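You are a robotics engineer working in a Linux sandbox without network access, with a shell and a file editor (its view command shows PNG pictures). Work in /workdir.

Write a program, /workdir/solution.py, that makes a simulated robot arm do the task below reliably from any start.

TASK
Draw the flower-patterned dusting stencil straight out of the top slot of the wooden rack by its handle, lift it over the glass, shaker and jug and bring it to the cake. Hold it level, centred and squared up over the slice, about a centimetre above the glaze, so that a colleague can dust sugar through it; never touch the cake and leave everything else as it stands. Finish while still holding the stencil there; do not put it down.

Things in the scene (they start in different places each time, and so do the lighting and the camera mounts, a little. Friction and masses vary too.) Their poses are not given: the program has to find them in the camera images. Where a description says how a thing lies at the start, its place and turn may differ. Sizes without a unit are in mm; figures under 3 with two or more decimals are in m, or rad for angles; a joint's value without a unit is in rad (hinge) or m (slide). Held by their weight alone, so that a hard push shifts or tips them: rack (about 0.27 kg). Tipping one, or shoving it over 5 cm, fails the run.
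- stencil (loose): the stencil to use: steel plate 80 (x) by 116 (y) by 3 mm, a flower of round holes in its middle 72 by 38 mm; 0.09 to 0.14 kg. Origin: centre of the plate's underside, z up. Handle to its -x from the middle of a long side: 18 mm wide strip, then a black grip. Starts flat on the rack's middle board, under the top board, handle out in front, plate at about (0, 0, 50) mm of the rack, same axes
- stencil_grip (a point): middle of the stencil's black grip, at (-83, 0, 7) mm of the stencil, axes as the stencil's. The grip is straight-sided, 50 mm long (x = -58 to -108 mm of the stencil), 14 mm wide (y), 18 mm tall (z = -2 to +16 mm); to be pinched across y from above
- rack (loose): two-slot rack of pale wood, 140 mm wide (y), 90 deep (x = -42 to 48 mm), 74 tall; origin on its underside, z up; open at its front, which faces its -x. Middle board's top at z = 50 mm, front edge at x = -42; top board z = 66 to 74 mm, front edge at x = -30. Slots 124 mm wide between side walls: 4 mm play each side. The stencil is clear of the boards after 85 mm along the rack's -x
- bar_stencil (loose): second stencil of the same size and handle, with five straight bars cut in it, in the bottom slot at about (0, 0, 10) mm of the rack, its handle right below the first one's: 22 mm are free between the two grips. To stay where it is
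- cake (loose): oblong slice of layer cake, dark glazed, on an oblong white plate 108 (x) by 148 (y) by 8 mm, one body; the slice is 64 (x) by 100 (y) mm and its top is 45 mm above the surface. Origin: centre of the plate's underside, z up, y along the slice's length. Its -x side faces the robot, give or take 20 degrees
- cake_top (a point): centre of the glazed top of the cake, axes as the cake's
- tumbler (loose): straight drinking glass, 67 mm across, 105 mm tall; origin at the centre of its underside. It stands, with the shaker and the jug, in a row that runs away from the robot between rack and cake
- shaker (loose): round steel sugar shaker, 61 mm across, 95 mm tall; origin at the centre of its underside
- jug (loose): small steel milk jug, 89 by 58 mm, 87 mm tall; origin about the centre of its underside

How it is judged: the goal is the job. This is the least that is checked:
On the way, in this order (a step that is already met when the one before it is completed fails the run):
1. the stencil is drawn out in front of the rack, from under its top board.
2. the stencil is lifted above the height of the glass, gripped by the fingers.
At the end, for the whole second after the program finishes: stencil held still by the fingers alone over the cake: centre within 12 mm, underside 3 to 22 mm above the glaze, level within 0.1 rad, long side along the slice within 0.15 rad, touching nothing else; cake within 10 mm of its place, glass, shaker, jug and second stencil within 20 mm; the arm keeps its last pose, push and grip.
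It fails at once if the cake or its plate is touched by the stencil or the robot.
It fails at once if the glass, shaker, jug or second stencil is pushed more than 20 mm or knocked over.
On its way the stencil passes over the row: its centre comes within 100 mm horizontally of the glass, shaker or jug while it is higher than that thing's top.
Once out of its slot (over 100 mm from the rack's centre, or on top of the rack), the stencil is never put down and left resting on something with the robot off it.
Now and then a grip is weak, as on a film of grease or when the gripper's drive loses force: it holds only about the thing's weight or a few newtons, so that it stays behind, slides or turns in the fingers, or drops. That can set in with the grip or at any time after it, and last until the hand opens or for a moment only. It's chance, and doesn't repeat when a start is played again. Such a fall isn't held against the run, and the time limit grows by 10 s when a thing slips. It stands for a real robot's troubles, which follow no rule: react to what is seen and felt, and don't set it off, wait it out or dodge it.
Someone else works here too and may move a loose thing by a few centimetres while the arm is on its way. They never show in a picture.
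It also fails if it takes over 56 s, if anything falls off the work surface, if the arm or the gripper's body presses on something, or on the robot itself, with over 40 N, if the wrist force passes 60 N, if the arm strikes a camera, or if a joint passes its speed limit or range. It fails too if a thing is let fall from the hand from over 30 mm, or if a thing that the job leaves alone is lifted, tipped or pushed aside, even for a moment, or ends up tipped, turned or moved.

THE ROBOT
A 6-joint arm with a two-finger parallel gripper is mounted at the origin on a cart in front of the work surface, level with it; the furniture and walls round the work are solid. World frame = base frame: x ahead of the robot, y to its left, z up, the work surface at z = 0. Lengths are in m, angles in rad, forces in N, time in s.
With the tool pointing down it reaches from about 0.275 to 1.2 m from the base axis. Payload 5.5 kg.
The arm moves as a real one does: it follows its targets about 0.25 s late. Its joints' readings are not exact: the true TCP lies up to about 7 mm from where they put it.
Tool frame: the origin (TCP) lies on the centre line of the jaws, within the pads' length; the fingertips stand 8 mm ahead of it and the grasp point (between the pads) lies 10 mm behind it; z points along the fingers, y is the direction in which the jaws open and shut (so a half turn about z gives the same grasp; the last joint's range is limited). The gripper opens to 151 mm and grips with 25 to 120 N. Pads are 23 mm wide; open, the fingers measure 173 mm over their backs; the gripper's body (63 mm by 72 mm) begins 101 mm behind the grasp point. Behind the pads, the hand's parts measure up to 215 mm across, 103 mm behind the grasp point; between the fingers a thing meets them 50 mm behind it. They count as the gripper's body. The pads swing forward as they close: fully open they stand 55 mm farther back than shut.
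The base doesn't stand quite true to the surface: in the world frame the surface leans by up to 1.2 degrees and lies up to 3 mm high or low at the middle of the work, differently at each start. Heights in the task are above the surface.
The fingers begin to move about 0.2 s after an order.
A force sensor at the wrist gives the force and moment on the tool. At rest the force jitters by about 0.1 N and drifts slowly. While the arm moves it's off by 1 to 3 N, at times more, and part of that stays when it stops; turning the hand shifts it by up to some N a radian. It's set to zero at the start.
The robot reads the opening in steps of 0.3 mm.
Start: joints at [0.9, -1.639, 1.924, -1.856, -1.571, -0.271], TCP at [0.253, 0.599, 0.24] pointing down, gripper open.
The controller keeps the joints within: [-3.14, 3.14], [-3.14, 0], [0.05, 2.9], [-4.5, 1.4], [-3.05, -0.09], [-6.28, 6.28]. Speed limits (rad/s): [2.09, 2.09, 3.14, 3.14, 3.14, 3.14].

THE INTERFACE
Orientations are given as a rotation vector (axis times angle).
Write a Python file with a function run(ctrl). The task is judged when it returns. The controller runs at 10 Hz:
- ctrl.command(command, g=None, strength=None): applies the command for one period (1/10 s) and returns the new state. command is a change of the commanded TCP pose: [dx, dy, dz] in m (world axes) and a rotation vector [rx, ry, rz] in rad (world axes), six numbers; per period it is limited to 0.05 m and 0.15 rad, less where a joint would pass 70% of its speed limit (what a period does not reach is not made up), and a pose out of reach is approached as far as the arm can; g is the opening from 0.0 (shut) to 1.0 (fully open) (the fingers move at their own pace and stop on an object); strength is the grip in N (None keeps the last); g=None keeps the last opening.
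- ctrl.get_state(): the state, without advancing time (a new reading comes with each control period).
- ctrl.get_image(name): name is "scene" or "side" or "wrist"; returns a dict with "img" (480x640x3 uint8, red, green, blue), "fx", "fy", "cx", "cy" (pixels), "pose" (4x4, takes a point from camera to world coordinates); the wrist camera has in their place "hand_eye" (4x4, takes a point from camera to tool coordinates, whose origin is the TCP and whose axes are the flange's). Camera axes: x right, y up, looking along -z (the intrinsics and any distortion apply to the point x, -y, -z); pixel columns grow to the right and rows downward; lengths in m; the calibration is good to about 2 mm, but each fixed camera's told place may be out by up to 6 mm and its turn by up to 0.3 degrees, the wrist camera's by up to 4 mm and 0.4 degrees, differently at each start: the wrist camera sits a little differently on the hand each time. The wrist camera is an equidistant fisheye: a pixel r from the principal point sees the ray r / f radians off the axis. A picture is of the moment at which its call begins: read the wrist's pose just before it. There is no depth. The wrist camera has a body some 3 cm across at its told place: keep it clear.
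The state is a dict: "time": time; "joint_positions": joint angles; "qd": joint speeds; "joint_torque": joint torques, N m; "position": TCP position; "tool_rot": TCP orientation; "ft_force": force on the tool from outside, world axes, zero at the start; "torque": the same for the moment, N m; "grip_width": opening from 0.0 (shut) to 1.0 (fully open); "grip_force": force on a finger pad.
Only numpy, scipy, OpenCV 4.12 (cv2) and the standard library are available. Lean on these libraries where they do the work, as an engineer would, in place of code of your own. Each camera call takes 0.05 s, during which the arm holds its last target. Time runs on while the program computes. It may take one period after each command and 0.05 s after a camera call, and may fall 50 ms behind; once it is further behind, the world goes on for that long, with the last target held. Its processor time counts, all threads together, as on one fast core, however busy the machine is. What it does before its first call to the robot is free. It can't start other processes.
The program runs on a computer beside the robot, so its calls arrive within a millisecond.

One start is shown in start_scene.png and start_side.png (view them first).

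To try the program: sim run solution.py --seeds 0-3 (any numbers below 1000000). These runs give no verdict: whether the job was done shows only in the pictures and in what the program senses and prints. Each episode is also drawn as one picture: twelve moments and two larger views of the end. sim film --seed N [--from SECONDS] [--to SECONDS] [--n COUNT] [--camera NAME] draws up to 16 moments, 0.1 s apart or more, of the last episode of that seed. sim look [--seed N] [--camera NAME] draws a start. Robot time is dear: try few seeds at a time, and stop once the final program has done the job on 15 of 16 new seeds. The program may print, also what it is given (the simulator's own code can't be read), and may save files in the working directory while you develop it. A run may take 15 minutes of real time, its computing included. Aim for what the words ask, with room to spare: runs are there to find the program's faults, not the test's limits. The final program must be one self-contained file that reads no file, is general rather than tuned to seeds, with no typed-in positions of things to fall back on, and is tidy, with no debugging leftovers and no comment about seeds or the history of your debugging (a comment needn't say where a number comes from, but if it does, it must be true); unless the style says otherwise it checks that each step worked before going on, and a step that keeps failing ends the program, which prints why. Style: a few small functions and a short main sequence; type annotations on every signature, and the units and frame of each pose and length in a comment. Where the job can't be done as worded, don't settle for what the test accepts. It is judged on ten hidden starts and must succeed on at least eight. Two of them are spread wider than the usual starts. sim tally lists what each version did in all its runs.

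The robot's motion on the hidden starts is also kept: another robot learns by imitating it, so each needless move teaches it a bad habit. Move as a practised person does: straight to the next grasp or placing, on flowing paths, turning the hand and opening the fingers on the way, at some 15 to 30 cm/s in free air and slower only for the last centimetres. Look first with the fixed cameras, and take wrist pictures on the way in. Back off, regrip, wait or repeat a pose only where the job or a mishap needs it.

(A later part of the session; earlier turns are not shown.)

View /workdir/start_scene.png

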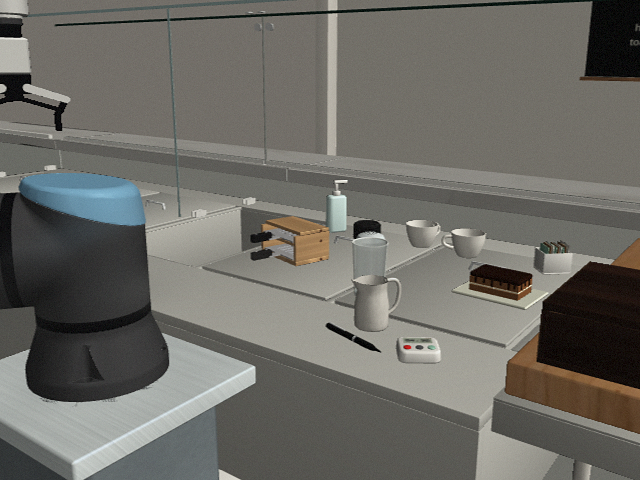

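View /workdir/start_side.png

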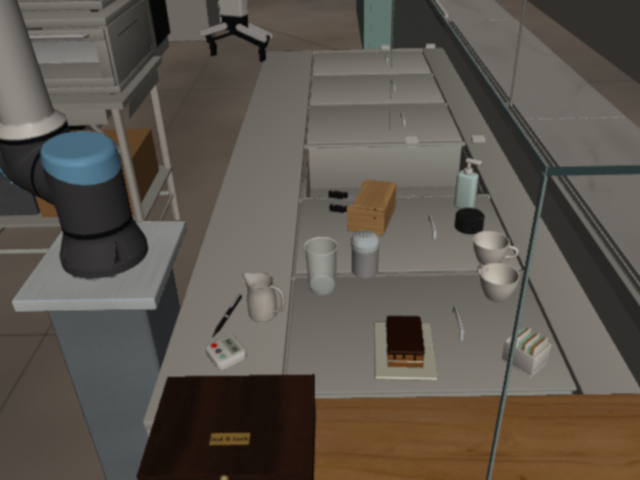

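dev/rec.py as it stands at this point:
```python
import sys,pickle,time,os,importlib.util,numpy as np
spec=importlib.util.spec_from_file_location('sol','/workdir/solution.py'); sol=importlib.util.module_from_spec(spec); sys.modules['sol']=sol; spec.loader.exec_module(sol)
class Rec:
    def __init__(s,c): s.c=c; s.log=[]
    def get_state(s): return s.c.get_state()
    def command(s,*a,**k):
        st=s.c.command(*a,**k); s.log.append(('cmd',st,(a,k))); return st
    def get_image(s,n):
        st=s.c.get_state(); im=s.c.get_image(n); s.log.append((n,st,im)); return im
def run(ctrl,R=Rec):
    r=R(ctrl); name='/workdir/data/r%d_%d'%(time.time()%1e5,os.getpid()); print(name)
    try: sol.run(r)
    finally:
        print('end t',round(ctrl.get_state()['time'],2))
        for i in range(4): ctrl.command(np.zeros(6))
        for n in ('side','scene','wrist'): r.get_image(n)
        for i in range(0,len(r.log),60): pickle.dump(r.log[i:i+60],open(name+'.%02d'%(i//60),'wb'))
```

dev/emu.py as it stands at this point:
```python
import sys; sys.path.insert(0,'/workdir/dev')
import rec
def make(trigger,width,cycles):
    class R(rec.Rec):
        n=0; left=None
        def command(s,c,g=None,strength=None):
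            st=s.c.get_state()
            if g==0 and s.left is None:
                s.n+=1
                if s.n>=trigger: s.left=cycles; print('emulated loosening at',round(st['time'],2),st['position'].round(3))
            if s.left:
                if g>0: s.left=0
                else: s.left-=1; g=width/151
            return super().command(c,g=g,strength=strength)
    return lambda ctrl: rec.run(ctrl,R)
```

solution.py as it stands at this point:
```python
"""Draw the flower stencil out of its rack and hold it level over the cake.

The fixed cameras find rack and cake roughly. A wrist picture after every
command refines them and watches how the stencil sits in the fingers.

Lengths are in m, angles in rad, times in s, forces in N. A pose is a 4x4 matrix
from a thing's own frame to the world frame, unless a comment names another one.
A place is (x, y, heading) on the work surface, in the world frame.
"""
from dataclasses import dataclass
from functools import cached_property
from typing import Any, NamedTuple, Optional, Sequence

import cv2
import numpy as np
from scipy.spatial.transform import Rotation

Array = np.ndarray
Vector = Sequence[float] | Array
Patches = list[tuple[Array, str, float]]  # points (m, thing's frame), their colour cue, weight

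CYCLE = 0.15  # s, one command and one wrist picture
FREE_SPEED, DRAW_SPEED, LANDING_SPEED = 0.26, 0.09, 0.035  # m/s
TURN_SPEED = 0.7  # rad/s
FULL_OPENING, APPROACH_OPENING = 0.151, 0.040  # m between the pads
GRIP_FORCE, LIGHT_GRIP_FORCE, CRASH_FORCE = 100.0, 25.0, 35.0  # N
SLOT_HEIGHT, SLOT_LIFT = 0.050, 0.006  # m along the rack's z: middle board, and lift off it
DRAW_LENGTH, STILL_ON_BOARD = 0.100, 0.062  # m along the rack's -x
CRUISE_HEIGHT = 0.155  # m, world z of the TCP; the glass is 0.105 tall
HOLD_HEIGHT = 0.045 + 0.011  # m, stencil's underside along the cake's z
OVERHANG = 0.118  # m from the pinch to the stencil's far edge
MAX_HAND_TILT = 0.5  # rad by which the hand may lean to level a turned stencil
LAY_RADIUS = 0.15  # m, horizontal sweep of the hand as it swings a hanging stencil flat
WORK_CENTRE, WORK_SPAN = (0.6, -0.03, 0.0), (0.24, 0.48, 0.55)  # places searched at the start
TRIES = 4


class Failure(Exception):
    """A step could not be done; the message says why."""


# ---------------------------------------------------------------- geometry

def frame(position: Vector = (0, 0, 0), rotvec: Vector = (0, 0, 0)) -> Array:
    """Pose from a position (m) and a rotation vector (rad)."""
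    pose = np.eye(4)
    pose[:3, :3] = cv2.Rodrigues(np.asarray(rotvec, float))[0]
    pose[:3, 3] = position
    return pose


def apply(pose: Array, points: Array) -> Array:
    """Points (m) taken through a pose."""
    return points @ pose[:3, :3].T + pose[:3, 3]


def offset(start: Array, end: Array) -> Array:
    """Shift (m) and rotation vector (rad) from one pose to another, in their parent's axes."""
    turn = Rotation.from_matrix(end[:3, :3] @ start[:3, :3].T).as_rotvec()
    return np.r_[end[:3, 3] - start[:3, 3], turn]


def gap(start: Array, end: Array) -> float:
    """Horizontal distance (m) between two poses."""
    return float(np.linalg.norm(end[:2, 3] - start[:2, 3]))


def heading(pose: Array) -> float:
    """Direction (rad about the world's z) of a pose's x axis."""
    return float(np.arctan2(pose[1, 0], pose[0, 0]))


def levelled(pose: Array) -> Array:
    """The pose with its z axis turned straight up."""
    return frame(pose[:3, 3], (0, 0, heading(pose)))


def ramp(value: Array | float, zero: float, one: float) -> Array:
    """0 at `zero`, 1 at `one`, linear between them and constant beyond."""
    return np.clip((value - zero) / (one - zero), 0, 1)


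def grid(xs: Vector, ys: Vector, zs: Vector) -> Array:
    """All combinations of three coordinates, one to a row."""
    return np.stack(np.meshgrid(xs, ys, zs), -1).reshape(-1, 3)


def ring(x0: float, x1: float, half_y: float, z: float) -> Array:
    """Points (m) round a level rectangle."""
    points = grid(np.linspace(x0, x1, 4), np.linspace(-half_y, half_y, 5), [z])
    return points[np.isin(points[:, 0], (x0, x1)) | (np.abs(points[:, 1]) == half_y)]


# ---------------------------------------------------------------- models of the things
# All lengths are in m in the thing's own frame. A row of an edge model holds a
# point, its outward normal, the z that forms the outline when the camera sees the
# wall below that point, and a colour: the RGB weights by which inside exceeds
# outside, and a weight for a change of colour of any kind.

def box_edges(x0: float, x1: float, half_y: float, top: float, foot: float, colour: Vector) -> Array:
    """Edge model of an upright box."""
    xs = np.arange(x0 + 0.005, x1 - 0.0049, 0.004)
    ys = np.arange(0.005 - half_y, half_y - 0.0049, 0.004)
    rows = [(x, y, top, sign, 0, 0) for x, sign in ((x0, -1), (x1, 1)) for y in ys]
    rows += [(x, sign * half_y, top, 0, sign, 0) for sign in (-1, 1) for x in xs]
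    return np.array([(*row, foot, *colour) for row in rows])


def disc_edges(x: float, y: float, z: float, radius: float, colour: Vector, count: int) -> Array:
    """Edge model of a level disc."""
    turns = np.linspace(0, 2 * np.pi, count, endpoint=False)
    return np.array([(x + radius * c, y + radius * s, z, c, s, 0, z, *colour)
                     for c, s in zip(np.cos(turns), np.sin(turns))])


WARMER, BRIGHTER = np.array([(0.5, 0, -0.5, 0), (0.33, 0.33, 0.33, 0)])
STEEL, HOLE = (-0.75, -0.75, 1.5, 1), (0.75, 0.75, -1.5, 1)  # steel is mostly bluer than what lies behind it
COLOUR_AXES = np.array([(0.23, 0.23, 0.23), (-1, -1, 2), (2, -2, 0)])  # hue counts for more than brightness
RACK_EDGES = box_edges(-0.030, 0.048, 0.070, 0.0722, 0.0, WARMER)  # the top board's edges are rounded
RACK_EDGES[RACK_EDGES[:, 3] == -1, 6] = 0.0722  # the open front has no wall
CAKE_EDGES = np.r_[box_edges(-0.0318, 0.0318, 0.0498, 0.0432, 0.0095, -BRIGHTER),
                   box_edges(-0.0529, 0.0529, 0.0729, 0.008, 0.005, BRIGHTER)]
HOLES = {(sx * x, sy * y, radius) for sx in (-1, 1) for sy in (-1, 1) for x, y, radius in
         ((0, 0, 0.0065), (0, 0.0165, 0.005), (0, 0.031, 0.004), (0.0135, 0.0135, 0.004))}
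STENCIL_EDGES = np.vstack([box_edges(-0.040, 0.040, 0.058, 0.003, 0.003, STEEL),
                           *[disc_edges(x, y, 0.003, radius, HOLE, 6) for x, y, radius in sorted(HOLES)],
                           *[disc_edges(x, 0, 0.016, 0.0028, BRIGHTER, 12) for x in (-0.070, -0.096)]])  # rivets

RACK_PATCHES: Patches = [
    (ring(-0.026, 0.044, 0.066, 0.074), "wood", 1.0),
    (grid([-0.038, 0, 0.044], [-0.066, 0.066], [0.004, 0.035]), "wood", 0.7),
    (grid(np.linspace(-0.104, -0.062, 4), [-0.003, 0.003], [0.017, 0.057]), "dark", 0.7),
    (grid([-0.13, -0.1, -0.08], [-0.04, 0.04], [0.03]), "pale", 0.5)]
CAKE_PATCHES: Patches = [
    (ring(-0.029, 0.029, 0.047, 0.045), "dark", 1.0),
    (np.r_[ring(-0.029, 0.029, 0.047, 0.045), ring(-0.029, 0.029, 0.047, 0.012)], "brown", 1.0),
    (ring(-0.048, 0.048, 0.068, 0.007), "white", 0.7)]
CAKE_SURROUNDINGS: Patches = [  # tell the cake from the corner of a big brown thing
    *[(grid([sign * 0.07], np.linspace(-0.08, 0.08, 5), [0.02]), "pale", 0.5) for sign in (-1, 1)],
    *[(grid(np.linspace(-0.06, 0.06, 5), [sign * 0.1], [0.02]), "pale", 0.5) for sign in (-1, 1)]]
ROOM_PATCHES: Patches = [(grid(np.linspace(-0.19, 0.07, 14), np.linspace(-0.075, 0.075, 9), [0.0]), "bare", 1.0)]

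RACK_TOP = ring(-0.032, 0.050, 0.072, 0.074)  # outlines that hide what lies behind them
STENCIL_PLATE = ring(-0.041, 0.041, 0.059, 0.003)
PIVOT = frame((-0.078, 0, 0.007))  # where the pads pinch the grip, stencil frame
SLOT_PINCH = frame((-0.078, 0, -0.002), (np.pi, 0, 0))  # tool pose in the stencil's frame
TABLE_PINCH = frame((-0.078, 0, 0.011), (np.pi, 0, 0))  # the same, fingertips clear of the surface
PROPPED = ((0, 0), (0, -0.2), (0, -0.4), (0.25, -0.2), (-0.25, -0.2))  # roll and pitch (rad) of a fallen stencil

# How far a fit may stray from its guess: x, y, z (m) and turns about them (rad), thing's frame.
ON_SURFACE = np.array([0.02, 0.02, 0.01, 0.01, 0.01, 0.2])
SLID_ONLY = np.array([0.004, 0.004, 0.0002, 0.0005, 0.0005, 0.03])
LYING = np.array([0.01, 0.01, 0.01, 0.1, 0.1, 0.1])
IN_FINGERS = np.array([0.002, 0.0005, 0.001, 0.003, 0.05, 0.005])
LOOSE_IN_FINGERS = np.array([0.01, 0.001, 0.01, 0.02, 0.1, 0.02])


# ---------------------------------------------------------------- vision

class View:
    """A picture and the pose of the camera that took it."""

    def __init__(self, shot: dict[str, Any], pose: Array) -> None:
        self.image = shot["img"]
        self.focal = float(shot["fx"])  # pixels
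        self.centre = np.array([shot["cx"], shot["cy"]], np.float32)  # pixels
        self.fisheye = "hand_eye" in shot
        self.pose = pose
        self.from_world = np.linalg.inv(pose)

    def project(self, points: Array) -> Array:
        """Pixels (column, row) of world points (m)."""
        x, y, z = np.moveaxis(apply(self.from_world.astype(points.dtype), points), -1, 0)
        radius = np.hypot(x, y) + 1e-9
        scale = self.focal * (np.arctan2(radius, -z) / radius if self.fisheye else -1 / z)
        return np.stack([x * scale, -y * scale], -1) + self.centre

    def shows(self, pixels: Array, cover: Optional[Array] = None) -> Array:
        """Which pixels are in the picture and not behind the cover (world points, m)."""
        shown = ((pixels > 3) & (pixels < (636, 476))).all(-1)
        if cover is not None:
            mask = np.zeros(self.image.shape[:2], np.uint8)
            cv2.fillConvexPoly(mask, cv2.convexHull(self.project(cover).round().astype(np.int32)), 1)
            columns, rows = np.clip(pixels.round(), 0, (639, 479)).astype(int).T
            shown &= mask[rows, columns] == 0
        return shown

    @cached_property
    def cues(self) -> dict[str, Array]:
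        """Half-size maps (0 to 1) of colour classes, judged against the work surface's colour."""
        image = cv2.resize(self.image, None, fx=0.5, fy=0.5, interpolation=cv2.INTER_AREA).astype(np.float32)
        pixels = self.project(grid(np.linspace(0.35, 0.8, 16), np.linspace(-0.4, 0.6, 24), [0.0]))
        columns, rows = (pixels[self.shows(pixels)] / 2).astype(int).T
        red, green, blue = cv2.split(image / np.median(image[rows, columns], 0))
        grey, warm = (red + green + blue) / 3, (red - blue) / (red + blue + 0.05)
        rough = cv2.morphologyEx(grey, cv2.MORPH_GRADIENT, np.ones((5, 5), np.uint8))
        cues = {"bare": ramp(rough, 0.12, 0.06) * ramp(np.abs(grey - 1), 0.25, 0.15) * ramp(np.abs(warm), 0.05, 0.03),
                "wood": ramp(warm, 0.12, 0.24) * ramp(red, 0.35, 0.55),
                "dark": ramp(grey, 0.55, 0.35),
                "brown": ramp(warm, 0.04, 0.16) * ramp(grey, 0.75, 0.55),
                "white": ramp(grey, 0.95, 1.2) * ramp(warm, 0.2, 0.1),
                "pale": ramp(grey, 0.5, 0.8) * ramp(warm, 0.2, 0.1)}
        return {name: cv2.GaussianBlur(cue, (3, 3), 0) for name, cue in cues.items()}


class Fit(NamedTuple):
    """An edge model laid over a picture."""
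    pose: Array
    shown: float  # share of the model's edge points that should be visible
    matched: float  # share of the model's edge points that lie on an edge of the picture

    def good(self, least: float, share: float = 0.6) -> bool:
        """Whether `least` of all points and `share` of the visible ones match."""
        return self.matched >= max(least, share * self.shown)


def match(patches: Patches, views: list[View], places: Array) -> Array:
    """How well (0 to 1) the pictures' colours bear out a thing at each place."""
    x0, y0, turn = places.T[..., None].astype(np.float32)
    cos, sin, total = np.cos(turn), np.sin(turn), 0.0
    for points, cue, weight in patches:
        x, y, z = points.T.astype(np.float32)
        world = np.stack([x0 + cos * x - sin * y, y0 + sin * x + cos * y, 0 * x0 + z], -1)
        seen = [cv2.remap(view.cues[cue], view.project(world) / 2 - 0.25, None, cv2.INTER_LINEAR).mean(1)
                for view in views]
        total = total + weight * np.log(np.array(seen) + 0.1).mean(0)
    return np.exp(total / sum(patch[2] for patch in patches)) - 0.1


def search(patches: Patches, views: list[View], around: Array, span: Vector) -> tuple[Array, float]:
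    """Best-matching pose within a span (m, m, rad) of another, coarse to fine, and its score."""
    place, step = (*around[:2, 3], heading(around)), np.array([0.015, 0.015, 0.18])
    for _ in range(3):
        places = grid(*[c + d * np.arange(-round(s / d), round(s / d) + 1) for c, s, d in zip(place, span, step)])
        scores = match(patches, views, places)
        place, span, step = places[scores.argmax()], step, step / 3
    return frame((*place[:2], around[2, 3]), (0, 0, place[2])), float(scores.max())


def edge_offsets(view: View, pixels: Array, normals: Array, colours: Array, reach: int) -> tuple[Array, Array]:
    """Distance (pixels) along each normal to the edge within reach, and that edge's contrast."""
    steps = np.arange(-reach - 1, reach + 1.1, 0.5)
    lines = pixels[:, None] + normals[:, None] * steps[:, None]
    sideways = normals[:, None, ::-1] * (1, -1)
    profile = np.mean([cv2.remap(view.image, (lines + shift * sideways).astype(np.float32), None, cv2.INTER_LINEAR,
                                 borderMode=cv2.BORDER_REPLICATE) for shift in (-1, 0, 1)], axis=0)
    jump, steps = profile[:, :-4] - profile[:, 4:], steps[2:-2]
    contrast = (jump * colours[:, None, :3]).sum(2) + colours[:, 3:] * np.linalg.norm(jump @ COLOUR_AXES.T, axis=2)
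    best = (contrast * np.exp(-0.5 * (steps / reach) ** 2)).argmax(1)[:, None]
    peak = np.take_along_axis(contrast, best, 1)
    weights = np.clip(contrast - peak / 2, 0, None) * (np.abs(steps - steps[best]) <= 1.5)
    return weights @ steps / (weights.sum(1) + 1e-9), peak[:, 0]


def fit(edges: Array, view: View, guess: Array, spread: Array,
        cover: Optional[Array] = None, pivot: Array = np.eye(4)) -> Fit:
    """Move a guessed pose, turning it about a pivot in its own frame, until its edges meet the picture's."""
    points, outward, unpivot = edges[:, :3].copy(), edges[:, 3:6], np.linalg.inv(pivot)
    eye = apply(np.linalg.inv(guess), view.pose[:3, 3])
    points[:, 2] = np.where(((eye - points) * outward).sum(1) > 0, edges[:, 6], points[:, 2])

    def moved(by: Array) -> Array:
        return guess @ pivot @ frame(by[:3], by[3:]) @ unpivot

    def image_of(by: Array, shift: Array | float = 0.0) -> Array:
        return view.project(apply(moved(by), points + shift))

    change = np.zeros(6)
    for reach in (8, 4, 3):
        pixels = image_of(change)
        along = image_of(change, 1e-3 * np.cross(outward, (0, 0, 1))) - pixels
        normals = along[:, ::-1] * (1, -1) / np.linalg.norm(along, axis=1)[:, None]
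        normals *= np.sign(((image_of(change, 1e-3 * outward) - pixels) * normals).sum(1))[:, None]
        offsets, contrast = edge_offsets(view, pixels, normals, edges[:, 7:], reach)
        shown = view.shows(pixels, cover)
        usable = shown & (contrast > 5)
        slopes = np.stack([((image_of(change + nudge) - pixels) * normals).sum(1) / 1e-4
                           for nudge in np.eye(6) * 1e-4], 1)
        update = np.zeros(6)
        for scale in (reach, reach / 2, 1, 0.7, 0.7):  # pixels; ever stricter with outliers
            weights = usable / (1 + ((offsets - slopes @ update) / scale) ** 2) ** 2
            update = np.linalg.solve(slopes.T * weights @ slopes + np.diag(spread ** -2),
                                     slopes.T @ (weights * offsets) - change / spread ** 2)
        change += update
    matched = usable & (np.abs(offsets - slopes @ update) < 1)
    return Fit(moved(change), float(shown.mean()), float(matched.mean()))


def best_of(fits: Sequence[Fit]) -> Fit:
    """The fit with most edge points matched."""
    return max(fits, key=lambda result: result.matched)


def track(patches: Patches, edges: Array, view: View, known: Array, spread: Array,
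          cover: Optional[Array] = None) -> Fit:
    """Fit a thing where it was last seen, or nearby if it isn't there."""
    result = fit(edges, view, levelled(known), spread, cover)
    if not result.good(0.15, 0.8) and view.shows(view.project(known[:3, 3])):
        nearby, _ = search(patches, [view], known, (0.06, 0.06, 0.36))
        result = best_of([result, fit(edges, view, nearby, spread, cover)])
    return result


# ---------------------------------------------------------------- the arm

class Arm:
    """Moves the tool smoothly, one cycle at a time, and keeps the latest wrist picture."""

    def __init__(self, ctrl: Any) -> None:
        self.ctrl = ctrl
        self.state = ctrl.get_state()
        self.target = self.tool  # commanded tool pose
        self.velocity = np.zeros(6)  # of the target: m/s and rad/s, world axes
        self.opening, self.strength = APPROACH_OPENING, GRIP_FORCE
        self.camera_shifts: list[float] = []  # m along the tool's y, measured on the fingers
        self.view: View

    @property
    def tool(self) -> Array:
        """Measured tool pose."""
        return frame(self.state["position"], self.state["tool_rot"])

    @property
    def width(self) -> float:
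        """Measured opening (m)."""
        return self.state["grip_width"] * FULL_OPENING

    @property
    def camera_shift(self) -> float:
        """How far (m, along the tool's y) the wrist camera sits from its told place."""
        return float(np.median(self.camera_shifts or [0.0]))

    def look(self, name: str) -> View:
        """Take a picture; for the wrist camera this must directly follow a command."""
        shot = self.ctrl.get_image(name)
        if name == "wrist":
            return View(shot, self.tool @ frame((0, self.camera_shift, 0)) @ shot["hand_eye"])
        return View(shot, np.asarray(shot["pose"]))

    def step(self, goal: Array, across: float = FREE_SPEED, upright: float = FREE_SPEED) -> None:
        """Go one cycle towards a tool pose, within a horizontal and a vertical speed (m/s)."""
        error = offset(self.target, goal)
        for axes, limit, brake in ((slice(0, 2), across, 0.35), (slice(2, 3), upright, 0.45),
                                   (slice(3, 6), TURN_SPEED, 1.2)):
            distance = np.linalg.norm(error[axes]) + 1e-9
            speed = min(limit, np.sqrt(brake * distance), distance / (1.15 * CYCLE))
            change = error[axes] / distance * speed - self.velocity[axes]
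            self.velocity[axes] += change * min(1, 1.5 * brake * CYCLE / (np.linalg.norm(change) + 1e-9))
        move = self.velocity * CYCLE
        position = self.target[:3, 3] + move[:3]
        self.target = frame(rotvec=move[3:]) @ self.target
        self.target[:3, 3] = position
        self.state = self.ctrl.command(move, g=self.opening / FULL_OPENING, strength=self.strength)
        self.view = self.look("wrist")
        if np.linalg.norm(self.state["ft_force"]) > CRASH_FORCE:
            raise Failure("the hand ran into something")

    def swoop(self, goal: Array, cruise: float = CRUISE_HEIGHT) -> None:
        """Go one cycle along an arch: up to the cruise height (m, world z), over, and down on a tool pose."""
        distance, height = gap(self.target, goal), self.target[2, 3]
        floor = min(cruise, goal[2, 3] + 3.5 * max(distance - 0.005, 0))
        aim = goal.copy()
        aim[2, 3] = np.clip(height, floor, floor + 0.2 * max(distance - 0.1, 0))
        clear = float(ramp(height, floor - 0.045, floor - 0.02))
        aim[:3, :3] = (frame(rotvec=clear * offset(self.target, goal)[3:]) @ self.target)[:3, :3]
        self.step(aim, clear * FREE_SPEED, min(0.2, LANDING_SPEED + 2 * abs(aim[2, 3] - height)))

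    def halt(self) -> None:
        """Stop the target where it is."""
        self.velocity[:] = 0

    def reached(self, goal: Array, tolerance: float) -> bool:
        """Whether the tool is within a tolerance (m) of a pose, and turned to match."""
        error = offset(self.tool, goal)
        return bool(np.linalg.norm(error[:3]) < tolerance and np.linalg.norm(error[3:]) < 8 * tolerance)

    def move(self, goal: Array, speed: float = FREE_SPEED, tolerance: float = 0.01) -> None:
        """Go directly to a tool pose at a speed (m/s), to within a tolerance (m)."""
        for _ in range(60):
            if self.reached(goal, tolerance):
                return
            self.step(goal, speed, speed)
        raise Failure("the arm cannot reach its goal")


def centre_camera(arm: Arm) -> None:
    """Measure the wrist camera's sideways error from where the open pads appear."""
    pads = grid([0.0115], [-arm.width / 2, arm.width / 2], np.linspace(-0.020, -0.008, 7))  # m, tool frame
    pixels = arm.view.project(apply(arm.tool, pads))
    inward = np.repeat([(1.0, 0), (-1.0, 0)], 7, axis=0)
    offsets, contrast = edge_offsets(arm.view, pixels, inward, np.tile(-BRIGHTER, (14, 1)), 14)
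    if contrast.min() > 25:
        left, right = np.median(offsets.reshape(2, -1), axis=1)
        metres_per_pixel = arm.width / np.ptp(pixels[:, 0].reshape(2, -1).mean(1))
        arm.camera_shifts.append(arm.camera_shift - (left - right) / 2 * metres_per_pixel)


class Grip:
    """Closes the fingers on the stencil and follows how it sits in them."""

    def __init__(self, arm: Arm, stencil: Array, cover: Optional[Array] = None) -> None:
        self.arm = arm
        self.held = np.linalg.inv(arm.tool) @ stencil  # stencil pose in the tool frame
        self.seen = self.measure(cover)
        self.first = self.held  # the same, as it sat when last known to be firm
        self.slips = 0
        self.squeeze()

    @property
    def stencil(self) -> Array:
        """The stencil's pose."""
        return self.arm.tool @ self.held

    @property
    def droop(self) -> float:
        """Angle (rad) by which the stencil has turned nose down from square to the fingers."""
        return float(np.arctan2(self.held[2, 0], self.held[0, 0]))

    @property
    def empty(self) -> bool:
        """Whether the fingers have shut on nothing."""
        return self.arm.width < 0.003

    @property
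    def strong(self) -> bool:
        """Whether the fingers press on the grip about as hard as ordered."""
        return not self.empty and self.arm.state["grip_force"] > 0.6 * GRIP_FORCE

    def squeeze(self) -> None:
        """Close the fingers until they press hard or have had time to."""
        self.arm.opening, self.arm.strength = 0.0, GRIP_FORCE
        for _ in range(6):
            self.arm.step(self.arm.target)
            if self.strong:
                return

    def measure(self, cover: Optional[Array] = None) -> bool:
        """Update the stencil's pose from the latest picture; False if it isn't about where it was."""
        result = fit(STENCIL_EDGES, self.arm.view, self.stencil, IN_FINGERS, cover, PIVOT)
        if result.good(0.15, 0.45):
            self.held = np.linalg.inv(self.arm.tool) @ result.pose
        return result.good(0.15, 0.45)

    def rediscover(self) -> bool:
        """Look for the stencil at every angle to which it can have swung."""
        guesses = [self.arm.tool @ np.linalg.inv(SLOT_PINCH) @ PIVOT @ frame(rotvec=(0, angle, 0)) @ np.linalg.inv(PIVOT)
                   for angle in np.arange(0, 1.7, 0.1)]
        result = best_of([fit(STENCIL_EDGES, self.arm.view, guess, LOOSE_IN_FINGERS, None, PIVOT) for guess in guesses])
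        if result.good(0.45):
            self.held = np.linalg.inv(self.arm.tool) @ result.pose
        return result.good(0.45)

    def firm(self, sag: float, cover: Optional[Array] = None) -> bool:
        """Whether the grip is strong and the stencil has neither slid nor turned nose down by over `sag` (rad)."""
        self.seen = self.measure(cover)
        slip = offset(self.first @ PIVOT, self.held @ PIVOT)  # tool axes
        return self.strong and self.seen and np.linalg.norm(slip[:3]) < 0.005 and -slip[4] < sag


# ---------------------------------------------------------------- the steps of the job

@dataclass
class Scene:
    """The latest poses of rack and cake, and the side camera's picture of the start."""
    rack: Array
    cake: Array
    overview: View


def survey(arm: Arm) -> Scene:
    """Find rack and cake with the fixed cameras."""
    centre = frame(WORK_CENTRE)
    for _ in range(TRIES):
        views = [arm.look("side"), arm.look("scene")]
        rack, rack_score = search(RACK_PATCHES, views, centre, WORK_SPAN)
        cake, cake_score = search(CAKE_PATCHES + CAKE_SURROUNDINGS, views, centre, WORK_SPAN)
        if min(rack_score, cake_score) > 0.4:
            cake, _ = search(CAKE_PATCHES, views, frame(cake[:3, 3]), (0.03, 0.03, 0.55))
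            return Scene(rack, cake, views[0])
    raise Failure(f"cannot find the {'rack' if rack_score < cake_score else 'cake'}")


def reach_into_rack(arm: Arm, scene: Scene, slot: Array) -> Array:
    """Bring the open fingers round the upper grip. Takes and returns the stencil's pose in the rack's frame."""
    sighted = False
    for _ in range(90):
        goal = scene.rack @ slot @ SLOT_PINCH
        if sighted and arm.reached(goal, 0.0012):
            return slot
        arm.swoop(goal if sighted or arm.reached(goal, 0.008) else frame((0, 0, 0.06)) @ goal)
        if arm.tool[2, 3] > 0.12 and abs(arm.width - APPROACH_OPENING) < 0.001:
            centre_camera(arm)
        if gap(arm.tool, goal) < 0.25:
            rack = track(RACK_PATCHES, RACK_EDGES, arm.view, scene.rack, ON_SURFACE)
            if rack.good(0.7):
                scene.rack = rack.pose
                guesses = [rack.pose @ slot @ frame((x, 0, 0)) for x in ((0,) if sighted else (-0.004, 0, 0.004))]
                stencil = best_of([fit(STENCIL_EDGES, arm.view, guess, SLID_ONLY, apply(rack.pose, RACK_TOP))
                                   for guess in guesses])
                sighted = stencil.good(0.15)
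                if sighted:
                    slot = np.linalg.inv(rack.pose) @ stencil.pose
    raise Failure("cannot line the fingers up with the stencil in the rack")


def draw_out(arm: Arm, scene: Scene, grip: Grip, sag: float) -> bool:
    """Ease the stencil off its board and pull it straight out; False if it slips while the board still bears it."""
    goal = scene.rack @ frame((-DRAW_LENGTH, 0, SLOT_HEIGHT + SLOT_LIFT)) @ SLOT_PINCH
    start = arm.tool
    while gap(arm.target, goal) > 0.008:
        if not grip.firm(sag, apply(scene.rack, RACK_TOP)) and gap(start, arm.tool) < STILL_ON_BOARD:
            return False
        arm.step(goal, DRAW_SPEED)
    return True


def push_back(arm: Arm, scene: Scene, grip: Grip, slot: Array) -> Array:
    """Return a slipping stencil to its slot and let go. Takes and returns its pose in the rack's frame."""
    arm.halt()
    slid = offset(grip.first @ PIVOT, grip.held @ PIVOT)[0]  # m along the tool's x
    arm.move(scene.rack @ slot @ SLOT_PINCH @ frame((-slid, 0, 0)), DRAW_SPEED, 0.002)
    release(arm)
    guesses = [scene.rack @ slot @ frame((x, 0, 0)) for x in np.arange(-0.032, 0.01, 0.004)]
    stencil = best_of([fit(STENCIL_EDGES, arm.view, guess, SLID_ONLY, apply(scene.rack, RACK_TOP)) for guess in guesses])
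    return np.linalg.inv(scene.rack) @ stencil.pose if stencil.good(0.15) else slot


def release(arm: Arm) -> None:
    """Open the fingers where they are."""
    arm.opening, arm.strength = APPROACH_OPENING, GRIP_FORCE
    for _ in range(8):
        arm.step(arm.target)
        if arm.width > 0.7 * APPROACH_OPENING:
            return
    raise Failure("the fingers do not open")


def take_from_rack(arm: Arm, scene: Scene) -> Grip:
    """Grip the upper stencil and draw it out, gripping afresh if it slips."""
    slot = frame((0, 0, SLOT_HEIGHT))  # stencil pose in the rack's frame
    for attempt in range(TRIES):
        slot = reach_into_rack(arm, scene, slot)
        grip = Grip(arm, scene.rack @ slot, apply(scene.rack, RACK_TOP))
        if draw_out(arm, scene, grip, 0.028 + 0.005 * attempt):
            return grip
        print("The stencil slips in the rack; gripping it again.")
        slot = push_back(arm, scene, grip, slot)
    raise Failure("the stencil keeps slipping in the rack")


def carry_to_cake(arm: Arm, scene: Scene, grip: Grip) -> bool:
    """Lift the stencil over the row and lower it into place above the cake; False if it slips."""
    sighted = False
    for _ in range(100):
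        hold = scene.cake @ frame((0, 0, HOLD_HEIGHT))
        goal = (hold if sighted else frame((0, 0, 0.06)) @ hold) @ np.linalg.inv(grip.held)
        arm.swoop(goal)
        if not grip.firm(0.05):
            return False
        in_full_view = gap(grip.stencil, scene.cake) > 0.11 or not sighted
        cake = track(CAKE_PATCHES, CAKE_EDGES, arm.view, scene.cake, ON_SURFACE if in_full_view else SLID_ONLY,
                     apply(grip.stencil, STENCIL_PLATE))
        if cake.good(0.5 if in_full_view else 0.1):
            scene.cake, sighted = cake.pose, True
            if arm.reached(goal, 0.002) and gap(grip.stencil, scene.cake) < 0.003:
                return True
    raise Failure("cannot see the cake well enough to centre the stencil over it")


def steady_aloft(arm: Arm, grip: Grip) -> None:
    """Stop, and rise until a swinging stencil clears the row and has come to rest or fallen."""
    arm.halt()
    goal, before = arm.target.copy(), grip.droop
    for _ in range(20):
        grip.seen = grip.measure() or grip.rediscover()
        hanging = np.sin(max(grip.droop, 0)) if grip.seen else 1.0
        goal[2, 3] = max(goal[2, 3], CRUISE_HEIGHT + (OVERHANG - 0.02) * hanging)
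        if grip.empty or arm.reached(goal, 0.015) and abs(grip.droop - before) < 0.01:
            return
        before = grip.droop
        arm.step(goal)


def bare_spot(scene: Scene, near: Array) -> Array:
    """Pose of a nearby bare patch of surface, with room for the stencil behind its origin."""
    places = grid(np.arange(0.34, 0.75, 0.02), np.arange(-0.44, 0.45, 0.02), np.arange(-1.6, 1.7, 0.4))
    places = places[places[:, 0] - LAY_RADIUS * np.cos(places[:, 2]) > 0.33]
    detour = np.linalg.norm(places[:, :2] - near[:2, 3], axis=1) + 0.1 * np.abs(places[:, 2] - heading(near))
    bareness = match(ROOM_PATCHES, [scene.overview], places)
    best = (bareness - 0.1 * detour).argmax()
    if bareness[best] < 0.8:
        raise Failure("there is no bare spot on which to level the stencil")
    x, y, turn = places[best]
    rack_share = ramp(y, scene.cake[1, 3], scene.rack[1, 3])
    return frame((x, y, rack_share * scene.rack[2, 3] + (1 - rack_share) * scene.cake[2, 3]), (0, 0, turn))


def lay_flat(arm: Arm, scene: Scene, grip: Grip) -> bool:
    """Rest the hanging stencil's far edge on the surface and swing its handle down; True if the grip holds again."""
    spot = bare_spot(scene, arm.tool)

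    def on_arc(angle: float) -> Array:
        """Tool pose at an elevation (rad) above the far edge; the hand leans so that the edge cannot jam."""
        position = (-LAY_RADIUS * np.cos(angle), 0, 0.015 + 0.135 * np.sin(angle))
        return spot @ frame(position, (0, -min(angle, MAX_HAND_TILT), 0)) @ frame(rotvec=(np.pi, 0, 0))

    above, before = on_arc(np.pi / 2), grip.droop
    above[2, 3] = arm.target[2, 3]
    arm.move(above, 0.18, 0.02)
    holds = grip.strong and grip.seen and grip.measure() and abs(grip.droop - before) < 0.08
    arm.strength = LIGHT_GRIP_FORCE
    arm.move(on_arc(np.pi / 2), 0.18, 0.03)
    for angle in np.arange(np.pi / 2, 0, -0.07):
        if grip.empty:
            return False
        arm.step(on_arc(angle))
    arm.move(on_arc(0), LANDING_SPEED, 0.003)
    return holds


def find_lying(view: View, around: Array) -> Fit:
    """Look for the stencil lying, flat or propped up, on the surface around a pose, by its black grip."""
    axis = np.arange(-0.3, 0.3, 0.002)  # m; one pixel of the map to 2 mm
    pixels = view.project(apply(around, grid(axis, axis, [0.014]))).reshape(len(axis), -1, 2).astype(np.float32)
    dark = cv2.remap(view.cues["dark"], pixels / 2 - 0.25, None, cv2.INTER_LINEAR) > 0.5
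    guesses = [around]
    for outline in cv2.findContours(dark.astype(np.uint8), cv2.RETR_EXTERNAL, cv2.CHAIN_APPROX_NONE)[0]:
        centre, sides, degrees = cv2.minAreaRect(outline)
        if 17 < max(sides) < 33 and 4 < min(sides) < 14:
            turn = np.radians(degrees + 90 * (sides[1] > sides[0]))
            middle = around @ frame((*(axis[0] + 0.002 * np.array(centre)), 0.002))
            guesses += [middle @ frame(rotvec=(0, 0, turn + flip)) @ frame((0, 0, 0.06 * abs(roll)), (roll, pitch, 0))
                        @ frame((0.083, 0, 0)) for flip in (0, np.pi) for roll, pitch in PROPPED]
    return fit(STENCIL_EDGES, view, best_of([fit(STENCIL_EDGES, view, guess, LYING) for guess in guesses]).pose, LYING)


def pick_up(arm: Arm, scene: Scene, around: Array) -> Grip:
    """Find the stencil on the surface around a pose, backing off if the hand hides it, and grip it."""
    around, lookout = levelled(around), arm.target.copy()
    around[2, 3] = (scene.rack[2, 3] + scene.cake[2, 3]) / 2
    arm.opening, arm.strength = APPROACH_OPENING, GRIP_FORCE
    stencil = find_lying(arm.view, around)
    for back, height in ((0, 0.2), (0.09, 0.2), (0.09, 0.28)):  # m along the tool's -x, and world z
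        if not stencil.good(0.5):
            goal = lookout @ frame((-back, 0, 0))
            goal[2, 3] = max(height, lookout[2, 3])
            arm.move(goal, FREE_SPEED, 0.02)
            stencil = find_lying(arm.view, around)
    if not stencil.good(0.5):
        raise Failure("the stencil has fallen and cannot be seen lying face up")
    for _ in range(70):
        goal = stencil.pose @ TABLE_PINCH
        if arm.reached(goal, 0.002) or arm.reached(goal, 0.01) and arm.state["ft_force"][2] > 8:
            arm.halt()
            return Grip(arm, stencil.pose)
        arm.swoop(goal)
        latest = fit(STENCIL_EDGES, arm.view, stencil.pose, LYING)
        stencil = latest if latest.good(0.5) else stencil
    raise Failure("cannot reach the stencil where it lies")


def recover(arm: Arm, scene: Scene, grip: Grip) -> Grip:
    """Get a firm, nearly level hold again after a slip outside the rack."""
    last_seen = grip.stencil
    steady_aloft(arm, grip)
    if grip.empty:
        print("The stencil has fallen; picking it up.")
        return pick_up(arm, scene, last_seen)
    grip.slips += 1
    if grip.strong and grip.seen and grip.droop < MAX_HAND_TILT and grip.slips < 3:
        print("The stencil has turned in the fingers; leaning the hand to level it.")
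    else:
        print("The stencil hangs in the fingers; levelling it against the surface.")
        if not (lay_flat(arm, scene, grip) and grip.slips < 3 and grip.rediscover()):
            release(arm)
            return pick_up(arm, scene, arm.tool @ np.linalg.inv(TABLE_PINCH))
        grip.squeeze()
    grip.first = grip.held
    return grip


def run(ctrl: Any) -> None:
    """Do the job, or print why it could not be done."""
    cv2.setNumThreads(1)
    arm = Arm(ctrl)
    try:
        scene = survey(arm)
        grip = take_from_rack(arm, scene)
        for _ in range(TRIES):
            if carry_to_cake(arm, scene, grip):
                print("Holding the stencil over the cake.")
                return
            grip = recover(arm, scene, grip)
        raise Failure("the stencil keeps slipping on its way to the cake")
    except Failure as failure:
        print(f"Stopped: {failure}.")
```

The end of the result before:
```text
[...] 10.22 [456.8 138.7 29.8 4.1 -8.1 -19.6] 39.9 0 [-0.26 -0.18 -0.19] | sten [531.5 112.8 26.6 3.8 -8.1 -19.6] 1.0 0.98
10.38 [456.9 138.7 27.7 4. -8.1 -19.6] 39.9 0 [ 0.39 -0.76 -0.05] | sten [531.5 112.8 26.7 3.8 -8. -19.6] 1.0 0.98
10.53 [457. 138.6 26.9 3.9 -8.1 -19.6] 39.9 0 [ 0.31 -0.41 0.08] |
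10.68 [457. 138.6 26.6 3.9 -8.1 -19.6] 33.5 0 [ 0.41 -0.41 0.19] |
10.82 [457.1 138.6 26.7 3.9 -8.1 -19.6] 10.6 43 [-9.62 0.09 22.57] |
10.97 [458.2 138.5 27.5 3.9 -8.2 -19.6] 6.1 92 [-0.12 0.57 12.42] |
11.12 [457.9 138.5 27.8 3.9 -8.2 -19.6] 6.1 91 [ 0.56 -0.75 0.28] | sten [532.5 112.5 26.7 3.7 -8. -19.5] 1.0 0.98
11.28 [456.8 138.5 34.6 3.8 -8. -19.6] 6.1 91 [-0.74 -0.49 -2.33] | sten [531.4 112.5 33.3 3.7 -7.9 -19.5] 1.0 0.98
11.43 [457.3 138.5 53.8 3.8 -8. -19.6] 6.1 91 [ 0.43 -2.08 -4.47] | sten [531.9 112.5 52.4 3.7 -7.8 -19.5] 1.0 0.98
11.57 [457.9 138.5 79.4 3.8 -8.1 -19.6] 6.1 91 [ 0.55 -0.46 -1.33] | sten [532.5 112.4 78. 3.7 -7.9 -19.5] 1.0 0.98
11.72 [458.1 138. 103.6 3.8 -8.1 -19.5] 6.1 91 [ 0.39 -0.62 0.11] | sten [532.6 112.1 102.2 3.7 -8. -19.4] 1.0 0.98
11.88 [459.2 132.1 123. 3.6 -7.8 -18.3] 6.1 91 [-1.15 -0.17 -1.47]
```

```bash
cd /workdir; python3 - <<'E'
s=open('solution.py').read()
def rep(a,b):
    global s
    assert s.count(a)==1,(s.count(a),a); s=s.replace(a,b)
rep('''        distance, height = gap(self.target, goal), self.target[2, 3]
''','''        turn = offset(self.target, goal)[3:]
        if abs(turn[2]) > np.pi / 2 and abs(self.state["joint_positions"][5] - turn[2]) > 1.5 * np.pi:
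            turn *= 1 - 2 * np.pi / np.linalg.norm(turn)  # the other way round keeps the last joint in range
        angle, height = np.linalg.norm(turn) + 1e-9, self.target[2, 3]
        distance = max(gap(self.target, goal), 0.08 * angle)
''')
rep('''frame(rotvec=clear * offset(self.target, goal)[3:])''','''frame(rotvec=clear * turn * min(1, 1 / angle))''')
rep('''        """Whether the fingers have shut on nothing."""
        return self.arm.width < 0.003''','''        """Whether there is nothing between the fingers."""
        return self.arm.width < 0.003 or self.arm.state["grip_force"] < 0.3''')
rep('''        """Close the fingers until they press hard or have had time to."""
        self.arm.opening, self.arm.strength = 0.0, GRIP_FORCE
        for _ in range(6):
            self.arm.step(self.arm.target)
''','''        """Close the fingers until they press hard or have had time to, giving way to the pads' forward swing."""
        self.arm.opening, self.arm.strength = 0.0, GRIP_FORCE
        start = self.arm.target
        for cycle in range(6):
            self.arm.step(frame((0, 0, 0.0015 * min(cycle, 1))) @ start)
''')
rep("100.0, 25.0, 35.0","100.0, 25.0, 45.0")
rep("frame((-0.078, 0, 0.011)","frame((-0.078, 0, 0.012)")
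a=s.index('def push_back'); b=s.index('def release')
s=s[:a]+'''def push_back(arm: Arm, scene: Scene, grip: Grip, slot: Array) -> Optional[Array]:
    """Return a slipping stencil to its slot and let go.

    Takes and returns its pose in the rack's frame; returns None if it has fallen out.
    """
    arm.halt()
    for _ in range(20):
        slid = offset(grip.first @ PIVOT, grip.held @ PIVOT)[0]  # m along the tool's x
        goal = scene.rack @ slot @ SLOT_PINCH @ frame((-slid, 0, 0))
        if arm.reached(goal, 0.002) or arm.width < 0.003:
            break
        arm.step(goal, DRAW_SPEED)
        grip.measure(apply(scene.rack, RACK_TOP))
    release(arm)
    return find_in_slot(arm.view, scene.rack, slot, np.arange(-0.032, 0.01, 0.004))


'''+s[b:]
rep('''def reach_into_rack''','''def find_in_slot(view: View, rack: Array, slot: Array, shifts: Vector) -> Optional[Array]:
    """The stencil's pose in the rack's frame, sought at shifts (m) along the x of an earlier such pose."""
    result = best_of([fit(STENCIL_EDGES, view, rack @ slot @ frame((x, 0, 0)), SLID_ONLY, apply(rack, RACK_TOP))
                      for x in shifts])
    return np.linalg.inv(rack) @ result.pose if result.good(0.15, 0.66) else None


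def reach_into_rack''')
a=s.index('                guesses = [rack.pose @ slot'); b=s.index('    raise Failure("cannot line')
s=s[:a]+'''                seen = find_in_slot(arm.view, scene.rack, slot, (0,) if sighted else (-0.004, 0, 0.004))
                if seen is not None:
                    slot, sighted = seen, True
'''+s[b:]
rep('''        slot = push_back(arm, scene, grip, slot)
''','''        returned = push_back(arm, scene, grip, slot)
        if returned is None:
            return pick_up(arm, scene, grip.stencil)
        slot = returned
''')
open('solution.py','w').write(s)
E
cat > dev/emu.py <<'E'
import sys; sys.path.insert(0,'/workdir/dev')
import rec
def make(trigger,width,cycles,z=0):
    class R(rec.Rec):
        n=0; left=None
        def command(s,c,g=None,strength=None):
            st=s.c.get_state()
            if g==0 and s.left is None and st['position'][2]>z:
                s.n+=1
                if s.n>=trigger: s.left=cycles; print('emulated loosening at',round(st['time'],2),st['position'].round(3))
            if s.left:
                if g>0: s.left=0
                else: s.left-=1; g=width/151
            return super().command(c,g=g,strength=strength)
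    return lambda ctrl: rec.run(ctrl,R)
E
mk(){ echo "import sys; sys.path.insert(0,'/workdir/dev')
import emu
run=emu.make($2,$3,$4,$5)" > dev/e_$1.py; }
mk out 6 20 3 0; mk hang 1 13.8 6 .11;  mk weak 1 13.85 999 .09
for m in out:2 hang:0 weak:6; do sim run dev/e_${m%:*}.py --seeds ${m#*:} & done; wait
```

```text
seed 2: ran (14.25 s, 0.15 s of it while the program computed)
  peaks (forces smoothed over 0.04 s; joint_speed as a share of its limit): {'wrist_N': 18.84, 'joint_speed': 0.24}
  printed:
    /workdir/data/r22974_2349
    emulated loosening at 4.9 [0.581 0.126 0.056]
    The stencil slips in the rack; gripping it again.
    Holding the stencil over the cake.
    end t 12.4
seed 2 drawn, picture: /workdir/pics/film_37_2.png
1 run
seed 6: ran (21.57 s, 0.12 s of it while the program computed)
  peaks (forces smoothed over 0.04 s; joint_speed as a share of its limit): {'wrist_N': 12.0, 'joint_speed': 0.44}
  printed:
    /workdir/data/r22975_2342
    emulated loosening at 6.07 [0.473 0.131 0.097]
    The stencil hangs in the fingers; levelling it against the surface.
    Holding the stencil over the cake.
    end t 19.72
seed 6 drawn, picture: /workdir/pics/film_36_6.png
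1 run
seed 0: ran (31.18 s, 0.13 s of it while the program computed)
  peaks (forces smoothed over 0.04 s; joint_speed as a share of its limit): {'wrist_N': 6.81, 'joint_speed': 0.38}
  printed:
    /workdir/data/r22974_2343
    emulated loosening at 6.68 [0.483 0.135 0.117]
    The stencil hangs in the fingers; levelling it against the surface.
    Stopped: cannot see the cake well enough to centre the stencil over it.
    end t 29.33
seed 0 drawn, picture: /workdir/pics/film_35_0.png
1 run
```

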